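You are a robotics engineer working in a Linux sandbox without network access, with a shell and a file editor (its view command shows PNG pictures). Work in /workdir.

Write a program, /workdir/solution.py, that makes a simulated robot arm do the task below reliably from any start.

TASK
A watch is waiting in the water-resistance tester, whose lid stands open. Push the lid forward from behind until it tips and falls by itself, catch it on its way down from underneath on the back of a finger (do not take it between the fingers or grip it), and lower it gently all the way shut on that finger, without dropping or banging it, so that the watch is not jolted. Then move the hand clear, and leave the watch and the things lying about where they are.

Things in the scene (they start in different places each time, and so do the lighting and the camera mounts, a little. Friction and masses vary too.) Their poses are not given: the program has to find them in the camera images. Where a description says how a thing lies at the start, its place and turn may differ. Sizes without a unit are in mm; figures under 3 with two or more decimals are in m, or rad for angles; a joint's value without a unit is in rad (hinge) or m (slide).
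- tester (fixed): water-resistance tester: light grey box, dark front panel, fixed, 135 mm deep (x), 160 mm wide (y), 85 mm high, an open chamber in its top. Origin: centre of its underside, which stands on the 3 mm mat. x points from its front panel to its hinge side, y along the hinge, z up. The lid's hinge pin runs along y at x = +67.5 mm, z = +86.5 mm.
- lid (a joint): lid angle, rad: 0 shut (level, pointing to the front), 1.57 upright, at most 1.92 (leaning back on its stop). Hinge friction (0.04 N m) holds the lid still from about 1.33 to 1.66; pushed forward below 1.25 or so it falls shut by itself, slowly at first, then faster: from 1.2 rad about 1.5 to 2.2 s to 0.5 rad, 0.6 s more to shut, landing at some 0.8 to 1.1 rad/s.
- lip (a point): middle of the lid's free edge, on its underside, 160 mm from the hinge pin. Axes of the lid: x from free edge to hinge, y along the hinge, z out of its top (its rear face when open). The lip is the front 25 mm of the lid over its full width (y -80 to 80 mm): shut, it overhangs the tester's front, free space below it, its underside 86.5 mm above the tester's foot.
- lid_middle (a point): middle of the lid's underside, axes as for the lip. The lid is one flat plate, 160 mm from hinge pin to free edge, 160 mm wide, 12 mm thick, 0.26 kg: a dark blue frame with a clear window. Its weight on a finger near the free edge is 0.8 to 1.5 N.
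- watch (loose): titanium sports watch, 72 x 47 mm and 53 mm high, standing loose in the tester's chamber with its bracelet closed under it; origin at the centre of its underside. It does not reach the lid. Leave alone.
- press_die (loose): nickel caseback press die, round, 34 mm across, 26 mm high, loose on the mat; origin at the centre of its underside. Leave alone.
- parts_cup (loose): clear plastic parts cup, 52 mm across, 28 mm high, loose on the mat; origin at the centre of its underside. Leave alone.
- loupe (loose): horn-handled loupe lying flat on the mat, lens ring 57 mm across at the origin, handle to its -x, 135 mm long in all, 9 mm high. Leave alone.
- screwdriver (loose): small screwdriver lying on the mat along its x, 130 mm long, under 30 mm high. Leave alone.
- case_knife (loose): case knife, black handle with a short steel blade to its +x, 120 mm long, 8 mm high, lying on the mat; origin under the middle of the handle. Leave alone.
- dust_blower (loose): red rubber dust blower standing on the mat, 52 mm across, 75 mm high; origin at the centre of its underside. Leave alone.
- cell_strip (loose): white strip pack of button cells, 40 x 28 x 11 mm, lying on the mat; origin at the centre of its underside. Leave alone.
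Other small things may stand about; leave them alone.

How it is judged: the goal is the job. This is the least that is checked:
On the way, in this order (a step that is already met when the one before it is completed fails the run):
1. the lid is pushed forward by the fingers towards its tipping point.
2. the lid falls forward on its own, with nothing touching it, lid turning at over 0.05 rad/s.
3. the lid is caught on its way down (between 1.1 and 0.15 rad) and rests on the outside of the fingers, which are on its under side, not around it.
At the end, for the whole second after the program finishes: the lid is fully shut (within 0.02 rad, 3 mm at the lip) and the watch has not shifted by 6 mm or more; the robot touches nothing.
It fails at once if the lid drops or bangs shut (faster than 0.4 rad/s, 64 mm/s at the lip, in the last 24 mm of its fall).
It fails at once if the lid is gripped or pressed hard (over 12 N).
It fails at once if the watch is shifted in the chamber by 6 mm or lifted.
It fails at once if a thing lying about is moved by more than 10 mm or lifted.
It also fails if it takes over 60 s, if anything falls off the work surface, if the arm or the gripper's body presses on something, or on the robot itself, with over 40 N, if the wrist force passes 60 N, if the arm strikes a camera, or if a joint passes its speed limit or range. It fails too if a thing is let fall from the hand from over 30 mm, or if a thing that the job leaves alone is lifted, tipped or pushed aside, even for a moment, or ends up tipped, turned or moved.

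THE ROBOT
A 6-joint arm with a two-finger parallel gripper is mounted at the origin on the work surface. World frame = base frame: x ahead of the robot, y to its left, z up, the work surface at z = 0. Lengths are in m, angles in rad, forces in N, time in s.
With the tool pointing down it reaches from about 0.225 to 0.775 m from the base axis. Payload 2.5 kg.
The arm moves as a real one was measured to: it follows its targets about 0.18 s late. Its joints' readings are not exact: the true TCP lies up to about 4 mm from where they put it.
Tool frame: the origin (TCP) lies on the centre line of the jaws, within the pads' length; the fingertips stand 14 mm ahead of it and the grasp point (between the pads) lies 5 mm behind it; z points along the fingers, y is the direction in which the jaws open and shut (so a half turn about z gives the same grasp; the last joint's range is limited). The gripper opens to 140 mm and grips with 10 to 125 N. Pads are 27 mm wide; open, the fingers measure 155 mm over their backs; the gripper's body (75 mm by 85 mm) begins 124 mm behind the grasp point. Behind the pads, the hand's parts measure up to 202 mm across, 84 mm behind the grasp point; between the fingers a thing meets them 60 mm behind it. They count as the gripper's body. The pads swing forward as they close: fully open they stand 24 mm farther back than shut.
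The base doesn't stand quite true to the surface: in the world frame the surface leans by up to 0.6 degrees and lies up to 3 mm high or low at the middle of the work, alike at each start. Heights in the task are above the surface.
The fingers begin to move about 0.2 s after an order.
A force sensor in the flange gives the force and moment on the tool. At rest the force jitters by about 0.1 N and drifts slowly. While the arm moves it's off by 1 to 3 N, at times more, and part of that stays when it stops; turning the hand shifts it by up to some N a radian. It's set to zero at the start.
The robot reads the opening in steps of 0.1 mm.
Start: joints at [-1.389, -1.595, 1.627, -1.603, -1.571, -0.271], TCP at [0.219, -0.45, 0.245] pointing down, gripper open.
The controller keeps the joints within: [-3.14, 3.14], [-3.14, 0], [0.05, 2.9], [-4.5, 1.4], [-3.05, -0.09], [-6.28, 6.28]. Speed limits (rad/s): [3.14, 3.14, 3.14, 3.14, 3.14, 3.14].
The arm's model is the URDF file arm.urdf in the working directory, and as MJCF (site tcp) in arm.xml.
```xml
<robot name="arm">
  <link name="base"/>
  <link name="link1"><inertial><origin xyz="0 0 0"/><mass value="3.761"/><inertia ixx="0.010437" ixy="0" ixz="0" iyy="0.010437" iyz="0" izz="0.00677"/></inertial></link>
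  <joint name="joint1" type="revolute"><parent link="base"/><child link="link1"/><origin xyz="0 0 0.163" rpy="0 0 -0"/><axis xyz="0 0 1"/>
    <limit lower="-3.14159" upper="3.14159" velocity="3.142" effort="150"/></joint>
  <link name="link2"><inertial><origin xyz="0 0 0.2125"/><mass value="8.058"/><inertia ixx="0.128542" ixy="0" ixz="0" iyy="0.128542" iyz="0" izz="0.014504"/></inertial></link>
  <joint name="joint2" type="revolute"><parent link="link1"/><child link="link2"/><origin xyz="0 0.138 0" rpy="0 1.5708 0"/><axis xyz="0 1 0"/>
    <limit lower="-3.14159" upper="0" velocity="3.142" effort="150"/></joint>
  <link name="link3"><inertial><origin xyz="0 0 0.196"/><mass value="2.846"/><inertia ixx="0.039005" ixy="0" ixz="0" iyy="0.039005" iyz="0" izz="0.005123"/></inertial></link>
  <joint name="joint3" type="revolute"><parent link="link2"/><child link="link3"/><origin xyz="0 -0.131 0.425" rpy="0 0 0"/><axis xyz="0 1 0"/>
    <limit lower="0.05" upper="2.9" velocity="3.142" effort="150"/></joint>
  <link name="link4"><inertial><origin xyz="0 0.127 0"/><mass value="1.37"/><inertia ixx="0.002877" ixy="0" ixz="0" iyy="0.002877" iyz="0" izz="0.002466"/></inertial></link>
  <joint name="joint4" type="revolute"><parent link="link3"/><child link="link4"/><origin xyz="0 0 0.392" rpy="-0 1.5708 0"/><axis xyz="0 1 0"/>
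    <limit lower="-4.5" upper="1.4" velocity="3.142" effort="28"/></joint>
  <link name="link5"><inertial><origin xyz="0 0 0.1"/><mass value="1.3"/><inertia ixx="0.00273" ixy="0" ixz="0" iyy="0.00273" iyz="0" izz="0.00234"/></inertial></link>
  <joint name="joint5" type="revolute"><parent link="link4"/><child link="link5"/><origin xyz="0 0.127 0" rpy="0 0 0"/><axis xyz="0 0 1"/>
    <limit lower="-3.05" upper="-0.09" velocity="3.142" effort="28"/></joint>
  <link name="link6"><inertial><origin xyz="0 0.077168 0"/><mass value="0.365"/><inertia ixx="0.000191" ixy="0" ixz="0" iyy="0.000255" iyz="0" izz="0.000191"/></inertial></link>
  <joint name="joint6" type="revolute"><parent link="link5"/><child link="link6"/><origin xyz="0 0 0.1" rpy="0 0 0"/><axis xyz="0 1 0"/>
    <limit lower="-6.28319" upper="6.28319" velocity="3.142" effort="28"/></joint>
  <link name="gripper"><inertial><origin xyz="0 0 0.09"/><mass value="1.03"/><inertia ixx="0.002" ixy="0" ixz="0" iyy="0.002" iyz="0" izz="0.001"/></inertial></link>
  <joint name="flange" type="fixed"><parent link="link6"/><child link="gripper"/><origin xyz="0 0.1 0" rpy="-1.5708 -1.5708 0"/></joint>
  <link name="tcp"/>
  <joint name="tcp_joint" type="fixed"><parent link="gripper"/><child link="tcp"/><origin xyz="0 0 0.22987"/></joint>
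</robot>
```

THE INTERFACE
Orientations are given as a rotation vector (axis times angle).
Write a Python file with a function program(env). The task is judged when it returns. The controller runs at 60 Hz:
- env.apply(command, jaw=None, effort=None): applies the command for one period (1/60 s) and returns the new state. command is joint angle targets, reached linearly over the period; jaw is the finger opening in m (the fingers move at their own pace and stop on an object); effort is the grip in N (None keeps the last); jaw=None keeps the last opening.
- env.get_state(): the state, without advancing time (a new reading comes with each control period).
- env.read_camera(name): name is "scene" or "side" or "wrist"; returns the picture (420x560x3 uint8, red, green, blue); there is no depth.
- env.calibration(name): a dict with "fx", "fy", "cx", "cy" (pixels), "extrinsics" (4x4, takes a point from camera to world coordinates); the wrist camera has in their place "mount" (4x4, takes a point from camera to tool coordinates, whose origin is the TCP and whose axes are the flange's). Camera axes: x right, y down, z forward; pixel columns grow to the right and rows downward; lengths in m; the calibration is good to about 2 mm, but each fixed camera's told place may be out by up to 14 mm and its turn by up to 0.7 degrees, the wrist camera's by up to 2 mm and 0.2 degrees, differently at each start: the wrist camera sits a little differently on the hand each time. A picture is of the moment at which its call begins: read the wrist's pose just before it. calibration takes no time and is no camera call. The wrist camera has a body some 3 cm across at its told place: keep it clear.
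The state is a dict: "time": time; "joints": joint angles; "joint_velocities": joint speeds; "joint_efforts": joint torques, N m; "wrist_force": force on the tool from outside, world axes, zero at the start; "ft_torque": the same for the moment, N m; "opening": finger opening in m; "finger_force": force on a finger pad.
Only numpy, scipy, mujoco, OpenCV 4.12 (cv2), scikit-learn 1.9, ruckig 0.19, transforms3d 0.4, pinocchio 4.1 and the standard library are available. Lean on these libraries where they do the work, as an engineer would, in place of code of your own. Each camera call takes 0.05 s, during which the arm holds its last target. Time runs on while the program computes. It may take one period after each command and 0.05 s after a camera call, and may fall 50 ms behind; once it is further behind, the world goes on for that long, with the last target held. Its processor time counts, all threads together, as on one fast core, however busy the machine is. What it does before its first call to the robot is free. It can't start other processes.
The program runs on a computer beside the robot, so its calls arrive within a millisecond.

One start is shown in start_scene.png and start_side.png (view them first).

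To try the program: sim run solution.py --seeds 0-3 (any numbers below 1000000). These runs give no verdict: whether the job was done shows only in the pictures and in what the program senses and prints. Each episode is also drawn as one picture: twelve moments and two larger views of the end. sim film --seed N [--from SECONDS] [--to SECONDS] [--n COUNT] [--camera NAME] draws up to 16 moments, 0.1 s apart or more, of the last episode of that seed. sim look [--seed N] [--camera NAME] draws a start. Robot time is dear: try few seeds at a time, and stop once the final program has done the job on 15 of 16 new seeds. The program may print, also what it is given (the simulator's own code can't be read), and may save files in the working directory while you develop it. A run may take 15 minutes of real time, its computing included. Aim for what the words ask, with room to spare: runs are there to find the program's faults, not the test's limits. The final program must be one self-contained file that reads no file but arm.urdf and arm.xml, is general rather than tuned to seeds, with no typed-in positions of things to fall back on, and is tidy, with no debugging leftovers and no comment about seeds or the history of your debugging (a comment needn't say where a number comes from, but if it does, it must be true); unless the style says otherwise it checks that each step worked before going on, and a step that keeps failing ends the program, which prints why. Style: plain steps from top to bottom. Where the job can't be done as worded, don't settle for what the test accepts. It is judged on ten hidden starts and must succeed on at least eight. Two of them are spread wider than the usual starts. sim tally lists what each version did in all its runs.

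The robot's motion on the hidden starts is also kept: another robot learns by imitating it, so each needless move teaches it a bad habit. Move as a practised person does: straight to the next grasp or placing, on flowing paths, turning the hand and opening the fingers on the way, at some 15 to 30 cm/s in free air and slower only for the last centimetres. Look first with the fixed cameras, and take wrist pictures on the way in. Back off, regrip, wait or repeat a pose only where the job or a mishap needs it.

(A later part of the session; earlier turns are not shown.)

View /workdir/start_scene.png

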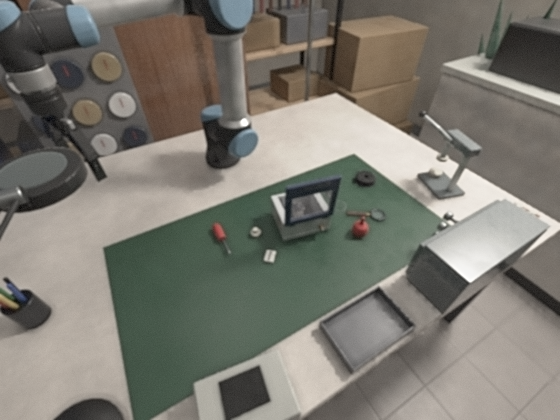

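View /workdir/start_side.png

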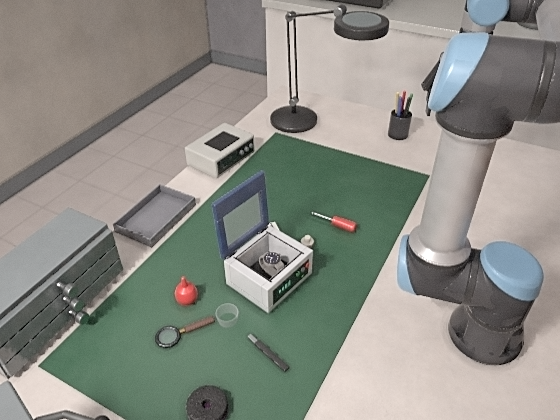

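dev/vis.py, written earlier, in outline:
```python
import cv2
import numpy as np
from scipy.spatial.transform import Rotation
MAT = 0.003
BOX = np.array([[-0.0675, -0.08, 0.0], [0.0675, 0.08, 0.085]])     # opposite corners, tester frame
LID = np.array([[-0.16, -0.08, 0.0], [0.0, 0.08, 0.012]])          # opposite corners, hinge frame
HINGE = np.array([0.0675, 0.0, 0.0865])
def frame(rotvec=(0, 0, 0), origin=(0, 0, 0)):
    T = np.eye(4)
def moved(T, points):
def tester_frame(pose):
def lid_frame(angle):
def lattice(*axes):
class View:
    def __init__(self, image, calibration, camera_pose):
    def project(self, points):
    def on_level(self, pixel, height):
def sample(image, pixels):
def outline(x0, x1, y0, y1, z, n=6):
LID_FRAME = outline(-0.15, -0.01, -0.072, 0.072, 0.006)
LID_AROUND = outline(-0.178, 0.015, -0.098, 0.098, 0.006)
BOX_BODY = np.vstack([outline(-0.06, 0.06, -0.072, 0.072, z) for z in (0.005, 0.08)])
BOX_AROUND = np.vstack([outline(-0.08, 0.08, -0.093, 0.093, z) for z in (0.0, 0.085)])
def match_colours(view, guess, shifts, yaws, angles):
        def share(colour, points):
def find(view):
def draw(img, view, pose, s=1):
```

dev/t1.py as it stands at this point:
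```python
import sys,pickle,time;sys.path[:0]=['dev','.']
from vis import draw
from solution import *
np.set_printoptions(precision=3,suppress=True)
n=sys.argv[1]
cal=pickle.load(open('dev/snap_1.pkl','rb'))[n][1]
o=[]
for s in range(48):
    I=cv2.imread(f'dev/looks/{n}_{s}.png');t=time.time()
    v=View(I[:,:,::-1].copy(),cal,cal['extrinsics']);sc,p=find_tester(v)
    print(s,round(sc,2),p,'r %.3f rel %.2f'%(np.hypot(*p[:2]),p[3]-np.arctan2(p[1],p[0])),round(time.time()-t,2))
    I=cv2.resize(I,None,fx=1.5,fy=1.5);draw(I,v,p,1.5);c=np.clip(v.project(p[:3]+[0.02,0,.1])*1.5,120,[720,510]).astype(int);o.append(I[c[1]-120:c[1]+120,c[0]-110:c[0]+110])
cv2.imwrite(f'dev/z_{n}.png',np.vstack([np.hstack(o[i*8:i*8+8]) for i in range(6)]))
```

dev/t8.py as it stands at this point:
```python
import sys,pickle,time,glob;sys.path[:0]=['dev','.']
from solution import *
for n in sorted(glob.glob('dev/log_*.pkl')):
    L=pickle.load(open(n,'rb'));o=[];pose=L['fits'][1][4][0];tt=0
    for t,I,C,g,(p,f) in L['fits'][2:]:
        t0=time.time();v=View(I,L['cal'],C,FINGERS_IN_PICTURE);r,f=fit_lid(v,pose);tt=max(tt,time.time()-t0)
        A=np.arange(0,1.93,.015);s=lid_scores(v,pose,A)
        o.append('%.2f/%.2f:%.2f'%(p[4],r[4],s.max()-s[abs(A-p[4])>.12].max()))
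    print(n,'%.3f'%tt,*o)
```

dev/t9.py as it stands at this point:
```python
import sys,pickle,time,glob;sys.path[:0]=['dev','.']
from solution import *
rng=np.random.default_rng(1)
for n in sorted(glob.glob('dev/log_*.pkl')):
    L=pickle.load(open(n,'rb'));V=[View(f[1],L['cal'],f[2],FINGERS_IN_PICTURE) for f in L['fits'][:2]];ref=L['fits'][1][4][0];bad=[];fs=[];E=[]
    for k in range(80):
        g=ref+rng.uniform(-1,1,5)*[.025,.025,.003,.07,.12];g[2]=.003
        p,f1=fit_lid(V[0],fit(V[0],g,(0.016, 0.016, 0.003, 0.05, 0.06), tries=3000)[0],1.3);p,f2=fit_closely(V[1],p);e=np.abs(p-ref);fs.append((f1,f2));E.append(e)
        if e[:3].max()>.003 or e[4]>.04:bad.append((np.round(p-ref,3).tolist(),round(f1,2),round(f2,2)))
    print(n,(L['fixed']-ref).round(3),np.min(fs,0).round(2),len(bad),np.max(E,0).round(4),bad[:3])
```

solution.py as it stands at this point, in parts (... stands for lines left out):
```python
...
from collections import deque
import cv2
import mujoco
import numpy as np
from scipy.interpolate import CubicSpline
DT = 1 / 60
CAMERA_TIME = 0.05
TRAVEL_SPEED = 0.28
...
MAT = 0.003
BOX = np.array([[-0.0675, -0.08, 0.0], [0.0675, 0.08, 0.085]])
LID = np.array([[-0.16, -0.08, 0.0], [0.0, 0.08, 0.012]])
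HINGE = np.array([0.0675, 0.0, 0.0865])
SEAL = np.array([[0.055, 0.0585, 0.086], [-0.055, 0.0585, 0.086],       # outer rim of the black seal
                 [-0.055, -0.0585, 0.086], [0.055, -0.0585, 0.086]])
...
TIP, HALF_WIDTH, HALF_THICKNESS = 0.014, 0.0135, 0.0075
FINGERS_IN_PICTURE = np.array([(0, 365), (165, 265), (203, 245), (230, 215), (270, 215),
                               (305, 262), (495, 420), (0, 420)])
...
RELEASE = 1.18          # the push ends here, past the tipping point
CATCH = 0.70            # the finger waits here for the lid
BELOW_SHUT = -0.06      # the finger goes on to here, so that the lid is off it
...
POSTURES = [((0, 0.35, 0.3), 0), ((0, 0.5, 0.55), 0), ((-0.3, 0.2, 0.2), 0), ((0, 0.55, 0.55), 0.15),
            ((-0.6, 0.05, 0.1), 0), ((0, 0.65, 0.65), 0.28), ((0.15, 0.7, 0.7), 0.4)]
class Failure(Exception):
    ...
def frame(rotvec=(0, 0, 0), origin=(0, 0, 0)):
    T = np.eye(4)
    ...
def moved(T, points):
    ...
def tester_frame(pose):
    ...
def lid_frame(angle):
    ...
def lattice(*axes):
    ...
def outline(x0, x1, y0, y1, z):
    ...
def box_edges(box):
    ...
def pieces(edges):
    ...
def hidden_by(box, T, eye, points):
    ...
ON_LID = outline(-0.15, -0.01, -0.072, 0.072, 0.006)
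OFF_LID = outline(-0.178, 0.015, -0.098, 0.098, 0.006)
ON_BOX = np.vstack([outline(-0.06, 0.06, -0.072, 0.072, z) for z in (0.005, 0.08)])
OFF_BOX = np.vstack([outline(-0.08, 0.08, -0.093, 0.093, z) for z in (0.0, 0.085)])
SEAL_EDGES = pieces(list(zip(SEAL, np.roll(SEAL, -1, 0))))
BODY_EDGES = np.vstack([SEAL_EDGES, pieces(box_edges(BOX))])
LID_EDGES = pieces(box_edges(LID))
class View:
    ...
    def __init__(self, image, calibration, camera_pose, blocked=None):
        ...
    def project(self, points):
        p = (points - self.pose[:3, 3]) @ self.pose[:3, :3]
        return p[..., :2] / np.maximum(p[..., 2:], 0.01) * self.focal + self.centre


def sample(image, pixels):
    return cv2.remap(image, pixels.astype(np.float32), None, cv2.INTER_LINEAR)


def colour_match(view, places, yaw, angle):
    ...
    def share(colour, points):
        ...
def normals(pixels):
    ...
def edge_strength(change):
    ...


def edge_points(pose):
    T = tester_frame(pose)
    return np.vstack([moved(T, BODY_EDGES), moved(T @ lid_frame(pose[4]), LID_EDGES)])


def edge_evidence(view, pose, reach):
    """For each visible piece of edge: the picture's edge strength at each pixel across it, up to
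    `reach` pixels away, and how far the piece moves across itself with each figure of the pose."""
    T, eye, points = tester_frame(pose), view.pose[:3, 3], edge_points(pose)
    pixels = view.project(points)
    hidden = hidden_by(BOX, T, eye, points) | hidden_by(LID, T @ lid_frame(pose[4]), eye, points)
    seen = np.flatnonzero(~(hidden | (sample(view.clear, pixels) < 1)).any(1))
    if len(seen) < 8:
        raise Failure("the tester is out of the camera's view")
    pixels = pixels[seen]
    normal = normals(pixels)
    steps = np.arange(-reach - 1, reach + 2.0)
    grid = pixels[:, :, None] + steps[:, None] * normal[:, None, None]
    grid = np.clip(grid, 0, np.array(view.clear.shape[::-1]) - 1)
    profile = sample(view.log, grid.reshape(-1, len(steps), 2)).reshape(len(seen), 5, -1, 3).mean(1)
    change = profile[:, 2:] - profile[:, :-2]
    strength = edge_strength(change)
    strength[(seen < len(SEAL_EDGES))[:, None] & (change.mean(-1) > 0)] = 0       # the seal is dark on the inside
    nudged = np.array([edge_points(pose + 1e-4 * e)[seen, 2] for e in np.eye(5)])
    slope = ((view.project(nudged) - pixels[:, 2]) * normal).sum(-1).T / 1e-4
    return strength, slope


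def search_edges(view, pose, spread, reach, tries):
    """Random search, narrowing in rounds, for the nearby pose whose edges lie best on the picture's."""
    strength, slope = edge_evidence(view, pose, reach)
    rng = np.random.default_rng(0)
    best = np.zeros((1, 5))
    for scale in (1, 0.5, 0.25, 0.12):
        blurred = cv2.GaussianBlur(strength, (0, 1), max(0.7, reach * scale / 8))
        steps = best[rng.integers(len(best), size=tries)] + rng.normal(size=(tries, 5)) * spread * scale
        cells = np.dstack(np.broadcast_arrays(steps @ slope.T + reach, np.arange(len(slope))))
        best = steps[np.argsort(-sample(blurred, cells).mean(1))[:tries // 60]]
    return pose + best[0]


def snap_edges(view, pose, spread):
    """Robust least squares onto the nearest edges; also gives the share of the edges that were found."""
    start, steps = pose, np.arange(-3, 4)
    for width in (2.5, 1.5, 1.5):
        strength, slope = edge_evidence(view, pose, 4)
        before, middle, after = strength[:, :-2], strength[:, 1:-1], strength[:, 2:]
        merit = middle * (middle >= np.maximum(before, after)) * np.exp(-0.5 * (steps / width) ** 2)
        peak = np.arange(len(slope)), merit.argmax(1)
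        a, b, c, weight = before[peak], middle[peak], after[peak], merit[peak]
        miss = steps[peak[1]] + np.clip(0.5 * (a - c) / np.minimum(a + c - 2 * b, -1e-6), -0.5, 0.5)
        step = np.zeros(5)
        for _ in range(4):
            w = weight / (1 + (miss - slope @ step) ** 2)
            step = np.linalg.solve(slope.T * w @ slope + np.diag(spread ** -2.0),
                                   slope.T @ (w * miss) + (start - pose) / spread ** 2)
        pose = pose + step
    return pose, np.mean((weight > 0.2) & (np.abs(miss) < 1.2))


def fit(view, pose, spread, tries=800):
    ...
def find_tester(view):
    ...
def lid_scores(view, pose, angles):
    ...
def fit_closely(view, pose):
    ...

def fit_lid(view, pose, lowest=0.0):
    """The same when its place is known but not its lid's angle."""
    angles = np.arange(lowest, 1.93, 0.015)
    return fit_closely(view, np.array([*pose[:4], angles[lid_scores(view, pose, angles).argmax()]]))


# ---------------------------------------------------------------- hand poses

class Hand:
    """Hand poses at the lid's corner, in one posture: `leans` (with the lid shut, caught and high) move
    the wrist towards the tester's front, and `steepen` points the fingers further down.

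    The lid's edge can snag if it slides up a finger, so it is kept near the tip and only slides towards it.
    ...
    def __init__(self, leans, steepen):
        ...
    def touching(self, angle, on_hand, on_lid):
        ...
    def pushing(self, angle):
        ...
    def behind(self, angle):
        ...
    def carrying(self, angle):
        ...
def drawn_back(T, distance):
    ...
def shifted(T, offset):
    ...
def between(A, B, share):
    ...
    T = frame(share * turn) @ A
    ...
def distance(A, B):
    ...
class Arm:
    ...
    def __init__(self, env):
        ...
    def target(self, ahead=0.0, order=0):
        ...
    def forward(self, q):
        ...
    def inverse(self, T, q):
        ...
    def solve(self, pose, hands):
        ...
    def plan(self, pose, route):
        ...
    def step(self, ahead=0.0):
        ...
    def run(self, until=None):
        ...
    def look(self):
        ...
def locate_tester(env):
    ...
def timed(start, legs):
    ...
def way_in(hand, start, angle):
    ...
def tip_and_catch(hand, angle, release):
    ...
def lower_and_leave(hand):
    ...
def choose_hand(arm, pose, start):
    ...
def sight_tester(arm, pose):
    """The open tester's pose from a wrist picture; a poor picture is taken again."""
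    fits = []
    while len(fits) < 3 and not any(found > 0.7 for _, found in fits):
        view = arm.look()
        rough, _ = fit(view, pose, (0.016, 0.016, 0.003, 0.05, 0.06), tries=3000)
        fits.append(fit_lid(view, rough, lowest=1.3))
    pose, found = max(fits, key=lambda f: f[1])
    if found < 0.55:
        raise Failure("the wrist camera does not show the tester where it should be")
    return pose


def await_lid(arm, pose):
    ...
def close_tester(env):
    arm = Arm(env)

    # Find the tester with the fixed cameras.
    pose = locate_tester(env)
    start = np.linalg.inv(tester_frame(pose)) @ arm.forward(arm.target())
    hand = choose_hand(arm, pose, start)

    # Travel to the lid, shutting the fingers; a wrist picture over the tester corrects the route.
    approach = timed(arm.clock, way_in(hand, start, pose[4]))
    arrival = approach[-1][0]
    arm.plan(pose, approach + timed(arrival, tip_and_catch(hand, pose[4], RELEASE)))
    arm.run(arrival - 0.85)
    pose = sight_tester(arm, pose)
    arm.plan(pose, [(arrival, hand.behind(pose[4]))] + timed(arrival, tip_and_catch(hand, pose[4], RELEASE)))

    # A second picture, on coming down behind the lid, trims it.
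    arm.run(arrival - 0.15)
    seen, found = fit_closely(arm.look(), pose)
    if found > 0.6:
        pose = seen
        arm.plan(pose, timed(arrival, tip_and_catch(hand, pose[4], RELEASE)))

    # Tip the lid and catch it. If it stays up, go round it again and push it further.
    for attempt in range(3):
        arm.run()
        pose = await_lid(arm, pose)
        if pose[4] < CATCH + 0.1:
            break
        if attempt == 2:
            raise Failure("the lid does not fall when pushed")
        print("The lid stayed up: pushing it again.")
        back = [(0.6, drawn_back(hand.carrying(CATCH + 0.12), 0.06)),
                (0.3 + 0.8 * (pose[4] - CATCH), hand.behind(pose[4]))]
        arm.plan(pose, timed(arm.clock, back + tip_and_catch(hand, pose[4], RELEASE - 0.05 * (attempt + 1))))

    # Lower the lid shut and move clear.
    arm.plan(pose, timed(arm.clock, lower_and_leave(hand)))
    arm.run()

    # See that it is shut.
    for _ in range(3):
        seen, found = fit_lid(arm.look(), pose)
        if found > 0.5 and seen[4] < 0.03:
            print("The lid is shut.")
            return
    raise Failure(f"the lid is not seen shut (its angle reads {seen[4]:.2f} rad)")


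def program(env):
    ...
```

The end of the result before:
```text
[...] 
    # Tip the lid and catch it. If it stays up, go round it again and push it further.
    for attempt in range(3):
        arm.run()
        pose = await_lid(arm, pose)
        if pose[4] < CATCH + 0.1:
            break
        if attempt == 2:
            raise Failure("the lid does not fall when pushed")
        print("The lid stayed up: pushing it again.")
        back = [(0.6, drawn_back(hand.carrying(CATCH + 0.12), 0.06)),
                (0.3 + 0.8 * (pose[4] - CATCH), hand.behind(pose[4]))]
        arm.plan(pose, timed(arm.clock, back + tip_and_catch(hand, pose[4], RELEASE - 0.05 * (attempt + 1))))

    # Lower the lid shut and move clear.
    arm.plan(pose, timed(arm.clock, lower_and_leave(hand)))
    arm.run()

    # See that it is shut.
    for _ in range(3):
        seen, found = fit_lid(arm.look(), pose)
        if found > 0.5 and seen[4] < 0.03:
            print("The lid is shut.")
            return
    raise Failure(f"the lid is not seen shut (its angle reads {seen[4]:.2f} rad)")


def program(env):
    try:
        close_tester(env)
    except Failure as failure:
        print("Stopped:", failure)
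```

```bash
cd /workdir; cat > dev/t10.py <<'E'
import sys,pickle,time,glob;sys.path[:0]=['dev','.']
from solution import *
np.set_printoptions(precision=4,suppress=True,linewidth=170)
rng=np.random.default_rng(1)
for n in ('dev/log_501_-92.pkl','dev/log_565_67.pkl'):
    L=pickle.load(open(n,'rb'));V=[View(f[1],L['cal'],f[2],FINGERS_IN_PICTURE) for f in L['fits'][:2]];ref=L['fits'][1][4][0]
    for k in range(60):
        g=ref+rng.uniform(-1,1,5)*[.025,.025,.003,.07,.12];g[2]=.003
        r,f0=fit(V[0],g,(0.016, 0.016, 0.003, 0.05, 0.06), tries=3000);p,f1=fit_lid(V[0],r,1.3);q,f2=fit_closely(V[1],p)
        if abs(q-ref)[0]>.005:
            sp=np.array((0.002, 0.002, 0.002, 0.01, 0.03));a=search_edges(V[1],p,sp,10,800);b=search_edges(V[1],a,sp/3,6,800)
            print(p-ref,a-ref,b-ref,q-ref,f1,f2)
            for x in (p,a,b,ref):
                s,sl=edge_evidence(V[1],x,4);print('   ',len(s),s[:,4].mean(),s[:,3:6].max(1).mean())
            break
E
python3 dev/t10.py
```

```text
[ 0.0158  0.0044  0.0027 -0.0038 -0.1032] [ 0.0118  0.0008 -0.0011 -0.0096 -0.1084] [ 0.0118  0.0007 -0.0012 -0.0089 -0.106 ] [ 0.0122  0.0008 -0.0014 -0.0032 -0.1061] 0.9491525423728814 0.49122807017543857
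    58 0.3421393 0.38539594
    57 0.40650344 0.46049273
    57 0.40736508 0.46368688
    66 0.56154317 0.6144834
[ 0.0148  0.003  -0.0013 -0.0064 -0.0937] [ 0.0159  0.0035  0.0015 -0.0047 -0.1192] [ 0.0165  0.0036  0.0015 -0.0048 -0.1234] [ 0.0167  0.0034  0.0012 -0.0046 -0.1257] 0.9761904761904762 0.5961538461538461
    53 0.27830943 0.3846281
    52 0.37533748 0.39763227
    52 0.37914705 0.3955884
    56 0.5881985 0.6130665
```

```bash
cd /workdir; cat >> dev/t10.py <<'E'
    from vis import draw
    o=[]
    for x in (g,r,p,L['fits'][0][4][0]):
        J=cv2.resize(L['fits'][0][1][:,:,::-1],None,fx=1.6,fy=1.6);draw(J,V[0],x,1.6);o.append(J[:400,150:650]);print(x-ref,snap_edges(V[0],x,np.full(5,1e-5)))
    rows=globals().get('rows',[])+[np.hstack(o)]
cv2.imwrite('dev/z.png',np.vstack(rows))
E
python3 dev/t10.py
```

View /workdir/dev/z.png

```text
[ 0.0158  0.0044  0.0027 -0.0038 -0.1032] [ 0.0118  0.0008 -0.0011 -0.0096 -0.1084] [ 0.0118  0.0007 -0.0012 -0.0089 -0.106 ] [ 0.0122  0.0008 -0.0014 -0.0032 -0.1061] 0.9491525423728814 0.49122807017543857
    58 0.3421393 0.38539594
    57 0.40650344 0.46049273
    57 0.40736508 0.46368688
    66 0.56154317 0.6144834
[ 0.0109 -0.0112  0.0039 -0.0636 -0.078 ] (array([ 0.5072, -0.1104,  0.003 ,  0.1228,  1.5201]), np.float64(0.20833333333333334))
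[ 0.0158  0.0044  0.0027 -0.0032 -0.1034] (array([ 0.5121, -0.0948,  0.0018,  0.1832,  1.4948]), np.float64(0.9491525423728814))
[ 0.0158  0.0044  0.0027 -0.0038 -0.1032] (array([ 0.5121, -0.0948,  0.0018,  0.1826,  1.495 ]), np.float64(0.9491525423728814))
[-0.0003  0.0013  0.0017  0.0006  0.0013] (array([ 0.496 , -0.0979,  0.0008,  0.187 ,  1.5994]), np.float64(0.9696969696969697))
[ 0.0148  0.003  -0.0013 -0.0064 -0.0937] [ 0.0159  0.0035  0.0015 -0.0047 -0.1192] [ 0.0165  0.0036  0.0015 -0.0048 -0.1234] [ 0.0167  0.0034  0.0012 -0.0046 -0.1257] 0.9761904761904762 0.5961538461538461
    53 0.27830943 0.3846281
    52 0.37533748 0.39763227
    52 0.37914705 0.3955884
    56 0.5881985 0.6130665
[ 0.0148  0.0086  0.0009  0.0614 -0.1146] (array([0.579 , 0.0743, 0.003 , 0.218 , 1.4115]), np.float64(0.20454545454545456))
[ 0.0148  0.0031 -0.0004 -0.0052 -0.0942] (array([0.579 , 0.0689, 0.0017, 0.1513, 1.4318]), np.float64(0.9791666666666666))
[ 0.0148  0.003  -0.0013 -0.0064 -0.0937] (array([0.579 , 0.0688, 0.0008, 0.1502, 1.4323]), np.float64(0.9761904761904762))
[-0.0012  0.0003 -0.0028 -0.0026  0.0094] (array([ 0.563 ,  0.066 , -0.0007,  0.154 ,  1.5355]), np.float64(0.9661016949152542))
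```

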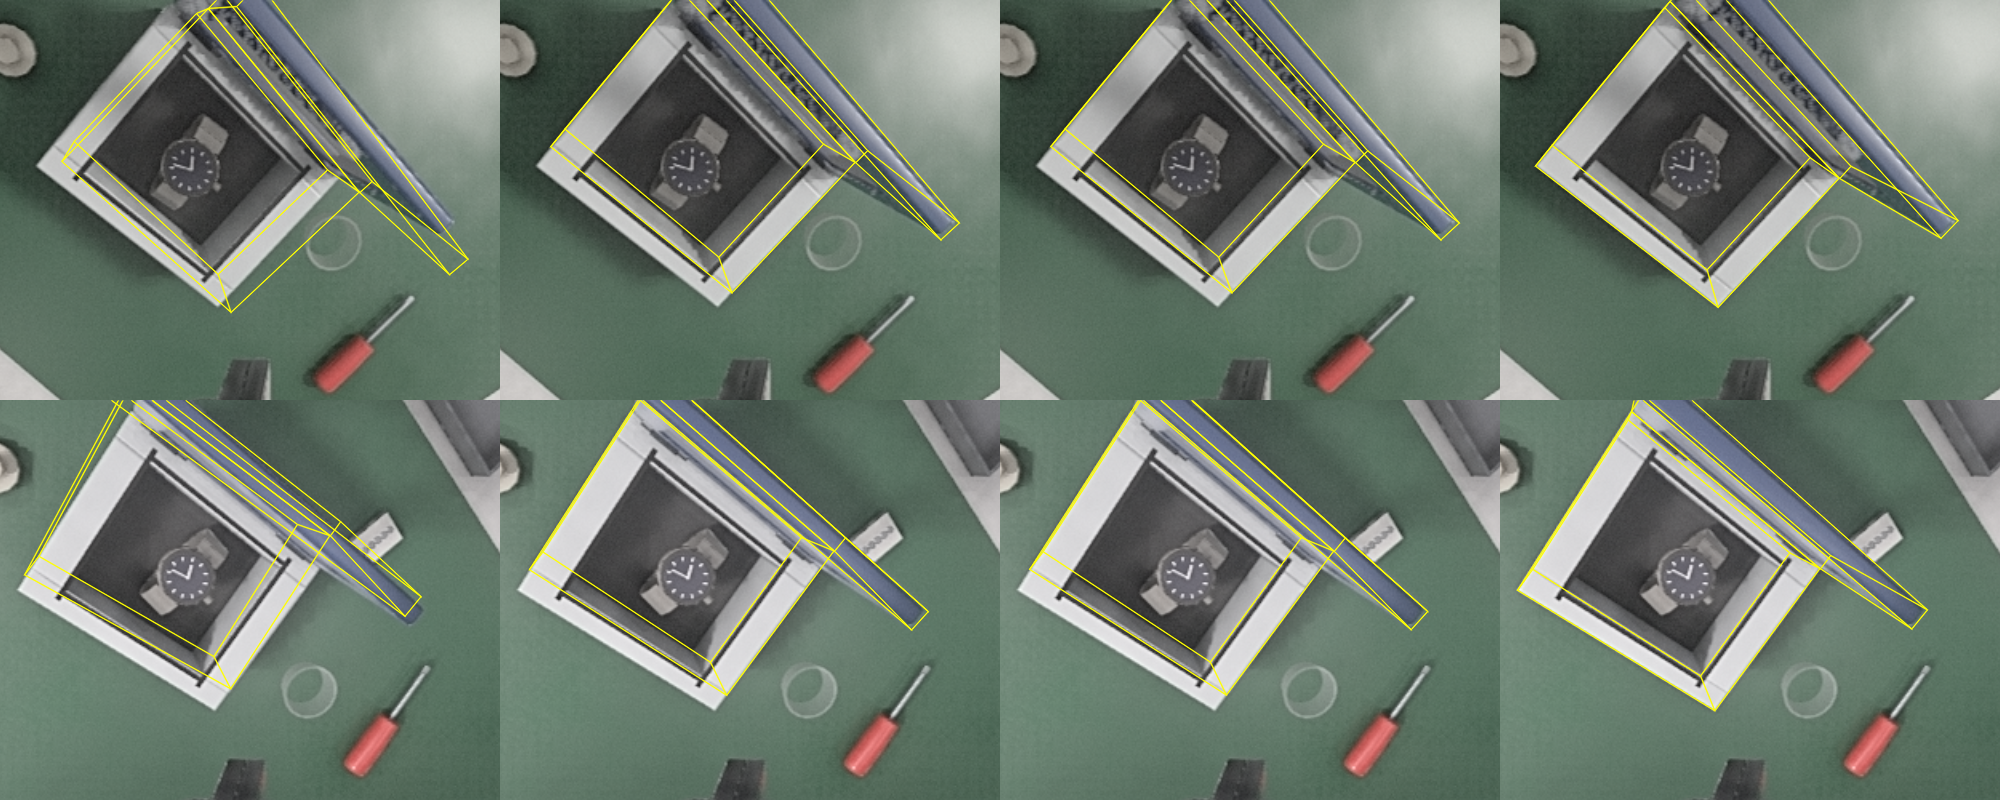

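```bash
cd /workdir; python3 - <<'E'
s=open('solution.py').read()
def rep(a,b):
    global s
    assert s.count(a)==1,a
    s=s.replace(a,b)
rep('''* self.focal + self.centre

''','''* self.focal + self.centre

    def far_points(self, pixels):
        """Points far out along the rays through these pixels."""
        return moved(self.pose, 5 * np.insert((pixels - self.centre) / self.focal, 2, 1, axis=-1))

''')
a=s.index('def edge_evidence');b=s.index('def search_edges')
s=s[:a]+'''def edge_evidence(view, pose, reach):
    """For each visible piece of edge, at each pixel across it up to `reach` away: the picture's edge
    strength, and whether the colour beyond suits it. Also how far the piece moves across itself with
    each figure of the pose."""
    T, eye, points = tester_frame(pose), view.pose[:3, 3], edge_points(pose)

    def hidden(points):
        return hidden_by(BOX, T, eye, points) | hidden_by(LID, T @ lid_frame(pose[4]), eye, points)

    pixels = view.project(points)
    seen = np.flatnonzero(~(hidden(points) | (sample(view.clear, pixels) < 1)).any(1))
    if len(seen) < 8:
        raise Failure("the tester is out of the camera's view")
    pixels = pixels[seen]
    middle, normal = pixels[:, 2], normals(pixels)
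    steps = np.arange(-reach - 1, reach + 2.0)
    grid = pixels[:, :, None] + steps[:, None] * normal[:, None, None]
    grid = np.clip(grid, 0, np.array(view.clear.shape[::-1]) - 1)
    profile = sample(view.log, grid.reshape(-1, len(steps), 2)).reshape(len(seen), 5, -1, 3).mean(1)
    change = profile[:, 2:] - profile[:, :-2]
    strength = edge_strength(change)

    # The seal is dark on its inner side, and the mat lies just outside the box's outline.
    strength[(seen < len(SEAL_EDGES))[:, None] & (change.mean(-1) > 0)] = 0
    suits = np.ones_like(strength)
    for side in (-3, 3):
        rim = (seen < len(BODY_EDGES)) & ~hidden(view.far_points(middle + side * normal))
        suits[rim] = sample(view.green, grid[:, 2, 1:-1] + side * normal[:, None])[rim]

    nudged = np.array([edge_points(pose + 1e-4 * e)[seen, 2] for e in np.eye(5)])
    slope = ((view.project(nudged) - middle) * normal).sum(-1).T / 1e-4
    return strength, suits, slope


'''+s[b:]
rep('''    strength, slope = edge_evidence(view, pose, reach)
''','''    strength, suits, slope = edge_evidence(view, pose, reach)
    strength *= 0.25 + 0.75 * suits
''')
rep('strength, slope = edge_evidence(view, pose, 4)','strength, _, slope = edge_evidence(view, pose, 4)')
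open('solution.py','w').write(s)
E
export OMP_NUM_THREADS=1; python3 dev/t9.py > dev/c & python3 dev/t1.py side > dev/a2 & python3 dev/t1.py scene > dev/b2 & python3 dev/t8.py; wait; cat dev/c
python3 - <<'E'
import re,numpy as np
for a in 'ab':
    A,B=[np.array([[float(x) for x in re.findall(r'-?\d+\.?\d*',l)][:7] for l in open(f'/workdir/dev/{f}')]) for f in (a,a+'2')]
    print(B[:,1].min(),np.abs(A-B).max(0).round(3))
E
```

```text
dev/log_469_-110.pkl 0.074 1.03/1.03:0.11 1.01/1.01:0.09 0.98/0.98:0.13 0.95/0.95:0.10 0.92/0.92:0.13 0.88/0.87:0.14 0.83/0.83:0.14 0.79/0.79:0.19 0.75/0.75:0.22 0.70/0.70:0.21 0.68/0.68:0.21 0.68/0.69:0.21 -0.01/-0.01:0.24
dev/log_501_-92.pkl 0.036 1.01/1.01:0.09 0.98/0.98:0.11 0.95/0.95:0.12 0.91/0.91:0.09 0.88/0.88:0.07 0.83/0.83:0.09 0.78/0.78:0.09 0.74/0.74:0.09 0.70/0.70:0.12 0.70/0.70:0.12 -0.04/-0.01:0.17
dev/log_525_-103.pkl 0.038 1.42/1.42:0.24 1.42/1.42:0.23 1.42/1.42:0.23 1.42/1.42:0.24 1.42/1.42:0.24 1.42/1.42:0.25 1.42/1.42:0.25 1.42/1.42:0.25 1.42/1.42:0.25 1.42/1.42:0.25 1.41/1.42:0.25 1.42/1.42:0.25 1.42/1.42:0.24 1.42/1.42:0.25 1.42/1.42:0.24 1.42/1.42:0.26 1.41/1.42:0.25 1.41/1.42:0.25 1.42/1.42:0.25 1.42/1.42:0.25 1.42/1.42:0.25 0.94/0.94:0.08 0.91/0.91:0.06 0.87/0.87:0.07 0.84/0.84:0.13 0.80/0.80:0.16 0.75/0.75:0.15 0.71/0.71:0.18 0.70/0.70:0.17 -0.00/-0.01:0.22
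dev/log_565_67.pkl 0.034 0.96/0.96:0.12 0.92/0.92:0.16 0.89/0.89:0.18 0.84/0.84:0.19 0.80/0.80:0.21 0.76/0.76:0.19 0.72/0.72:0.22 0.72/0.72:0.21 -0.03/-0.04:0.21 -0.02/-0.04:0.24
dev/log_570_-101.pkl 0.034 0.94/0.94:0.11 0.91/0.91:0.07 0.87/0.87:0.11 0.82/0.83:0.16 0.76/0.76:0.11 0.71/0.71:0.17 0.71/0.71:0.15 -0.03/-0.03:0.17
dev/log_593_87.pkl 0.035 0.95/0.95:0.21 0.91/0.91:0.10 0.87/0.87:0.13 0.82/0.82:0.10 0.77/0.77:0.08 0.74/0.74:0.07 0.70/0.70:0.07 0.71/0.70:0.06 -0.02/-0.02:0.18
dev/log_624_149.pkl 0.036 1.05/1.05:0.22 1.04/1.03:0.19 1.01/1.01:0.13 0.98/0.99:0.18 0.96/0.96:0.15 0.93/0.93:0.09 0.89/0.89:0.10 0.86/0.86:0.13 0.82/0.82:0.16 0.78/0.78:0.16 0.74/0.74:0.13 0.71/0.70:0.12 0.72/0.71:0.12 -0.01/-0.00:0.22
dev/log_469_-110.pkl [ 0.     0.004  0.005  0.012 -0.017] [0.96 0.8 ] 0 [0.0005 0.0005 0.001  0.0025 0.0165] []
dev/log_501_-92.pkl [0.005 0.007 0.002 0.02  0.008] [0.92 0.51] 2 [0.012  0.0025 0.0025 0.0109 0.1063] [([0.012, 0.002, 0.0, -0.002, -0.106], np.float64(0.95), np.float64(0.53)), ([0.012, 0.002, -0.001, -0.005, -0.106], np.float64(0.92), np.float64(0.51))]
dev/log_525_-103.pkl [ 0.01   0.005  0.003 -0.     0.025] [0.9  0.85] 0 [0.0004 0.0006 0.001  0.0071 0.0048] []
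dev/log_565_67.pkl [ 0.002  0.002 -0.     0.019 -0.004] [0.97 0.6 ] 2 [0.0171 0.0045 0.0027 0.0064 0.1246] [([0.017, 0.005, 0.003, 0.001, -0.125], np.float64(0.98), np.float64(0.63)), ([0.017, 0.004, 0.002, -0.001, -0.122], np.float64(0.98), np.float64(0.6))]
dev/log_570_-101.pkl [-0.01   0.013 -0.001 -0.001 -0.015] [0.86 0.91] 0 [0.0003 0.0005 0.0008 0.0033 0.0022] []
dev/log_593_87.pkl [-0.009  0.006  0.003 -0.002 -0.039] [0.79 0.56] 0 [0.0021 0.0018 0.0027 0.0103 0.0254] []
dev/log_624_149.pkl [0.001 0.009 0.002 0.041 0.007] [0.51 0.41] 1 [0.0337 0.002  0.0014 0.0146 0.2434] [([-0.034, 0.002, 0.001, 0.015, 0.243], np.float64(0.51), np.float64(0.41))]
0.91 [0.    0.05  0.002 0.003 0.003 0.024 0.063]
0.77 [0.    0.05  0.002 0.003 0.004 0.044 0.009]
```

```bash
cd /workdir; python3 - <<'E'
s=open('solution.py').read()
def rep(a,b):
    global s
    assert s.count(a)==1,a
    s=s.replace(a,b)
rep('''        view = arm.look()
        rough, _ = fit(view, pose, (0.016, 0.016, 0.003, 0.05, 0.06), tries=3000)
        fits.append(fit_lid(view, rough, lowest=1.3))
''','''        fits.append(fit_afresh(arm.look(), pose))
''')
rep('''# ---------------------------------------------------------------- hand poses''','''def fit_afresh(view, pose):
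    """The same for the open tester when its place is known only from the fixed cameras."""
    pose = search_edges(view, pose, np.array([0.016, 0.016, 0.003, 0.05, 0.06]), 40, 2000)
    pose, _ = fit(view, pose, (0.010, 0.006, 0.002, 0.02, 0.08), tries=2000)
    return fit_lid(view, pose, lowest=1.3)


# ---------------------------------------------------------------- hand poses''')
open('solution.py','w').write(s)
s=open('dev/t9.py').read()
s=s.replace('fit_lid(V[0],fit(V[0],g,(0.016, 0.016, 0.003, 0.05, 0.06), tries=3000)[0],1.3)','fit_afresh(V[0],g)')
s+="t=time.time();fit_afresh(V[0],g);print(time.time()-t)\n"
open('dev/t9.py','w').write(s)
E
export OMP_NUM_THREADS=1; python3 dev/t9.py
```

```text
dev/log_469_-110.pkl [ 0.     0.004  0.005  0.012 -0.017] [0.98 0.76] 0 [0.0007 0.0008 0.0013 0.0021 0.0178] []
dev/log_501_-92.pkl [0.005 0.007 0.002 0.02  0.008] [0.92 0.74] 0 [0.0008 0.0018 0.0025 0.0106 0.0146] []
dev/log_525_-103.pkl [ 0.01   0.005  0.003 -0.     0.025] [0.91 0.85] 0 [0.0003 0.0005 0.0008 0.0026 0.0043] []
dev/log_565_67.pkl [ 0.002  0.002 -0.     0.019 -0.004] [0.97 0.77] 0 [0.0002 0.0007 0.0009 0.006  0.0042] []
dev/log_570_-101.pkl [-0.01   0.013 -0.001 -0.001 -0.015] [0.86 0.91] 0 [0.0003 0.0004 0.0007 0.0033 0.0022] []
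dev/log_593_87.pkl [-0.009  0.006  0.003 -0.002 -0.039] [0.77 0.56] 0 [0.002  0.0018 0.0025 0.0096 0.0251] []
dev/log_624_149.pkl [0.001 0.009 0.002 0.041 0.007] [0.76 0.74] 0 [0.0004 0.0005 0.0008 0.0091 0.0147] []
0.0660254955291748
```

```bash
cd /workdir; python3 - <<'E'
s=open('solution.py').read()
a='''    # Lower the lid shut and move clear.
'''
s=s.replace('\n'+a,'''    print(f"The lid rests on the finger at {pose[4]:.2f} rad.")\n\n'''+a)
open('solution.py','w').write(s)
E
python3 -m pyflakes solution.py 2>/dev/null; awk 'length>120' solution.py; sim run solution.py --seeds 1000-1003
```

```text
seed 1000: ran (12.58 s, 0.17 s of it while the program computed)
  peaks (forces smoothed over 0.04 s; joint_speed as a share of its limit): {'wrist_N': 2.02, 'joint_speed': 0.29}
  printed:
    The lid rests on the finger at 0.70 rad.
    The lid is shut.
seed 1001: ran (12.71 s, 0.17 s of it while the program computed)
  peaks (forces smoothed over 0.04 s; joint_speed as a share of its limit): {'wrist_N': 2.46, 'joint_speed': 0.35}
  printed:
    The lid rests on the finger at 0.71 rad.
    The lid is shut.
seed 1002: ran (13.57 s, 0.17 s of it while the program computed)
  peaks (forces smoothed over 0.04 s; joint_speed as a share of its limit): {'wrist_N': 2.0, 'joint_speed': 0.37}
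  printed:
    The lid rests on the finger at 0.74 rad.
    The lid is shut.
seed 1003: ran (13.29 s, 0.17 s of it while the program computed)
  peaks (forces smoothed over 0.04 s; joint_speed as a share of its limit): {'wrist_N': 2.02, 'joint_speed': 0.27}
  printed:
    The lid rests on the finger at 0.72 rad.
    The lid is shut.
seed 1000 drawn, picture: /workdir/pics/film_15_1000.png
seed 1001 drawn, picture: /workdir/pics/film_15_1001.png
seed 1002 drawn, picture: /workdir/pics/film_15_1002.png
seed 1003 drawn, picture: /workdir/pics/film_15_1003.png
4 run
```

```bash
cd /workdir; cat > dev/land.py <<'E'
import sys,subprocess,cv2,numpy as np
rows=[]
for a in sys.argv[1:]:
    s,T=a.split(':');T=float(T)
    p=subprocess.run(f'sim film --seed {s} --from {T-4.6:.2f} --to {T-2.5:.2f} --n 8 --camera wrist',shell=True,capture_output=True,text=True).stdout.split()[-1]
    I=cv2.imread(p);w=I.shape[1]//4;h=I.shape[0]//2
    F=[I[i//4*h:(i//4+1)*h,i%4*w:(i%4+1)*w] for i in range(8)]
    r=np.hstack([cv2.resize(f[int(h*.3):int(h*.72),int(w*.28):int(w*.64)],(230,200),interpolation=cv2.INTER_CUBIC) for f in F]);r=(255*(r/255)**.75).astype(np.uint8)
    cv2.putText(r,s,(3,18),0,.6,(0,0,255),2);rows.append(r)
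cv2.imwrite('dev/z.png',np.vstack(rows))
E
python3 dev/land.py 1000:12.58 1001:12.71 1002:13.57 1003:13.29
```

View /workdir/dev/z.png

View /workdir/pics/film_15_1002.png

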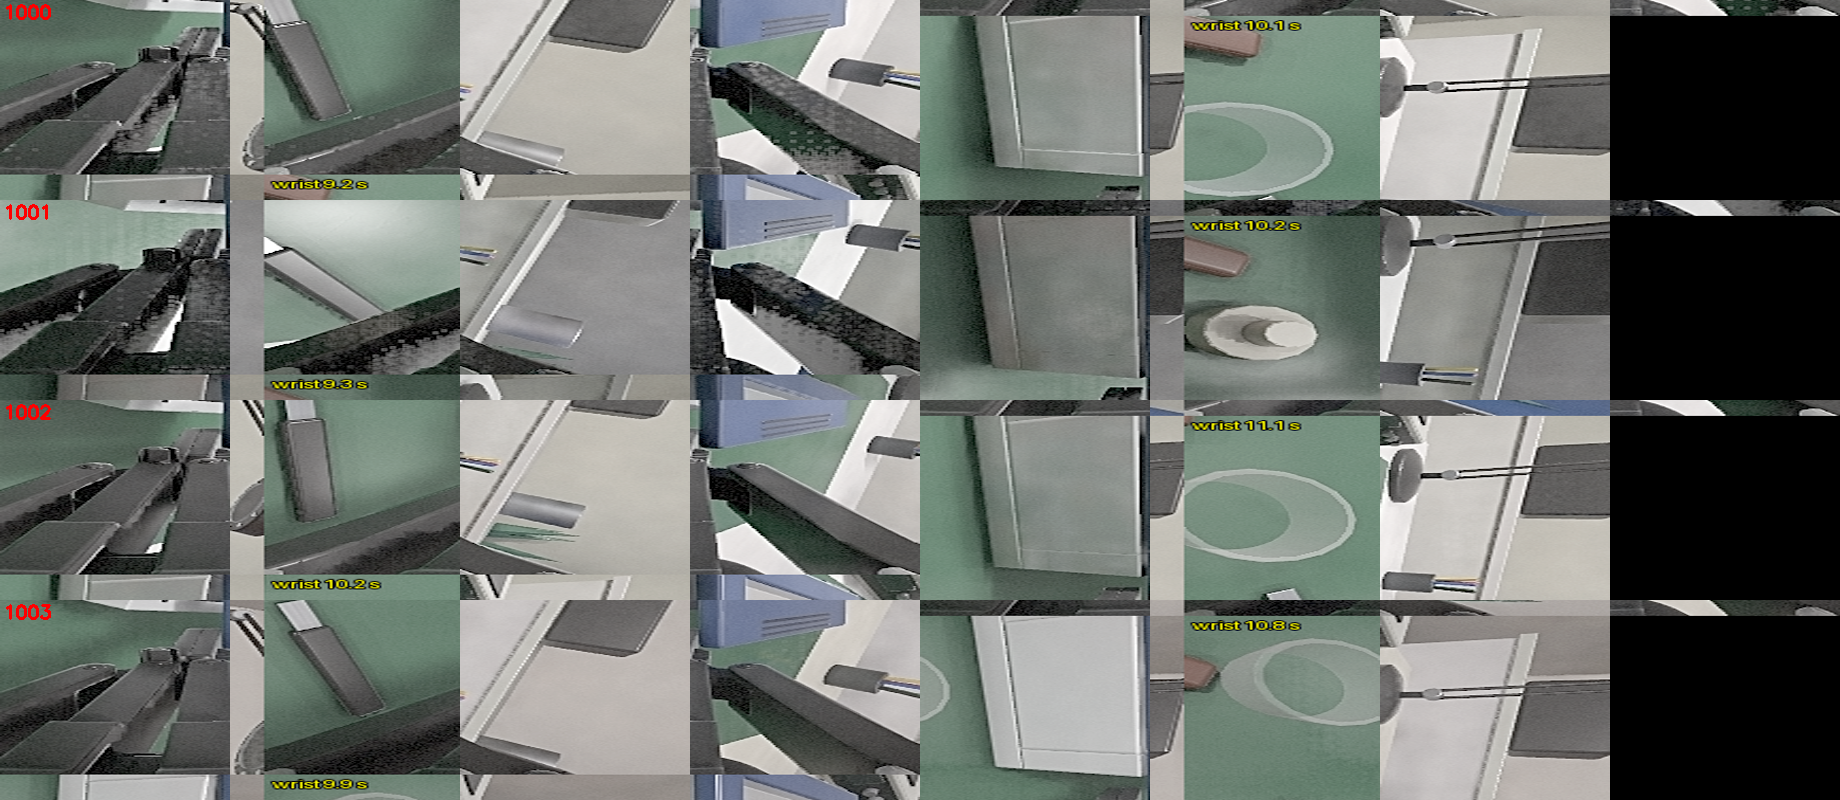

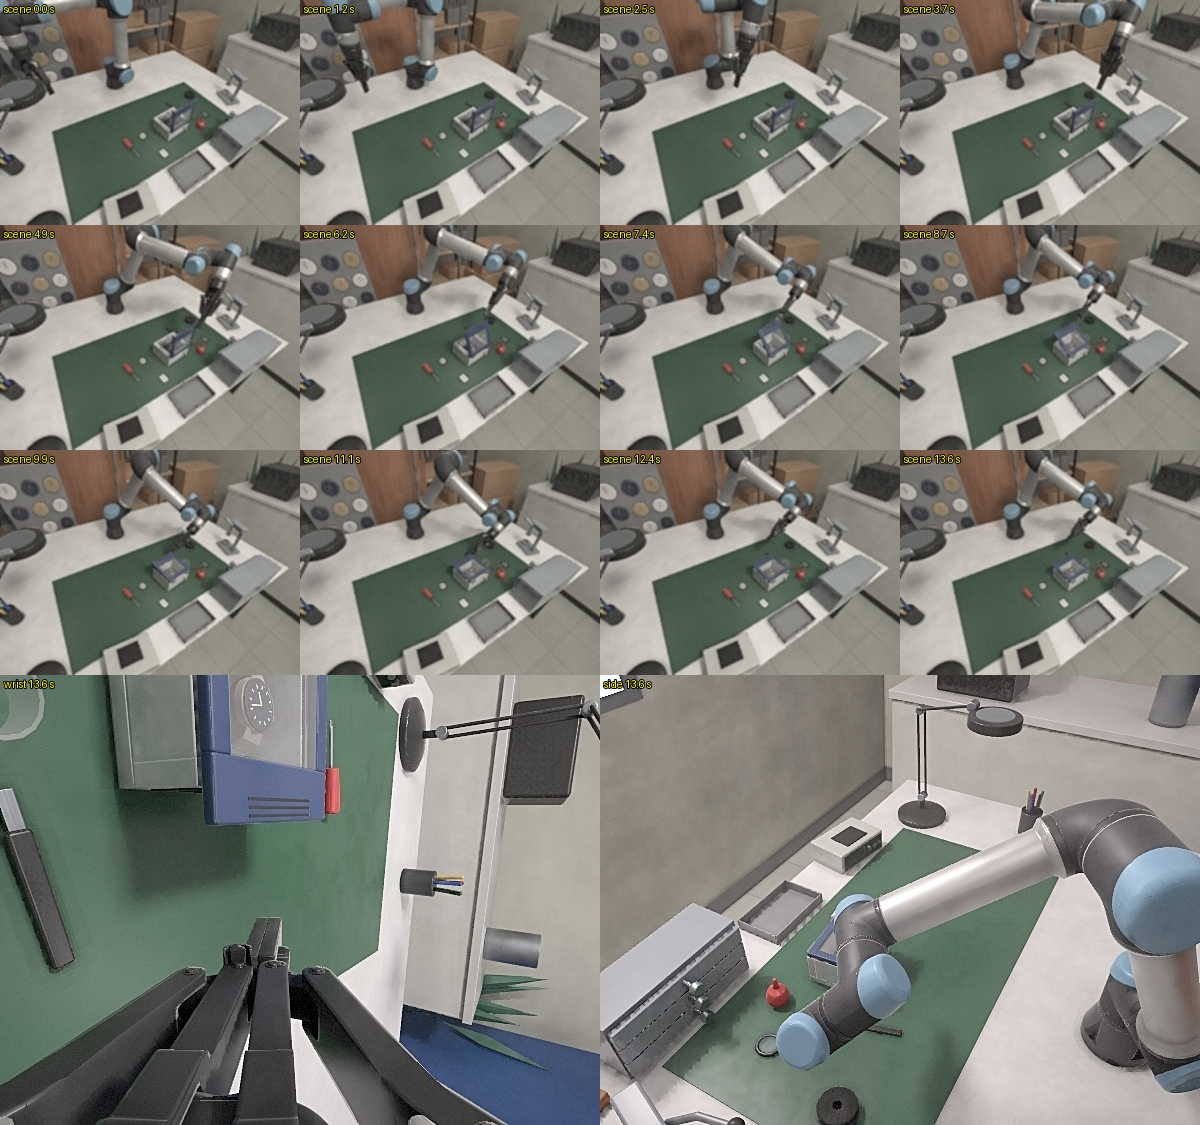

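```bash
cd /workdir; sed -i 's/--n 8/--n 9/; s/T-2.5/T-2.2/; s#w=I.shape\[1\]//4;h=I.shape\[0\]//2#w=I.shape[1]//3;h=I.shape[0]//3#; s#I\[i//4\*h:(i//4+1)\*h,i%4\*w:(i%4+1)\*w\] for i in range(8)#I[i//3*h:(i//3+1)*h,i%3*w:(i%3+1)*w] for i in range(9)#; s/(230,200)/(210,185)/' dev/land.py; python3 dev/land.py 1000:12.58 1001:12.71 1002:13.57 1003:13.29
```

View /workdir/dev/z.png

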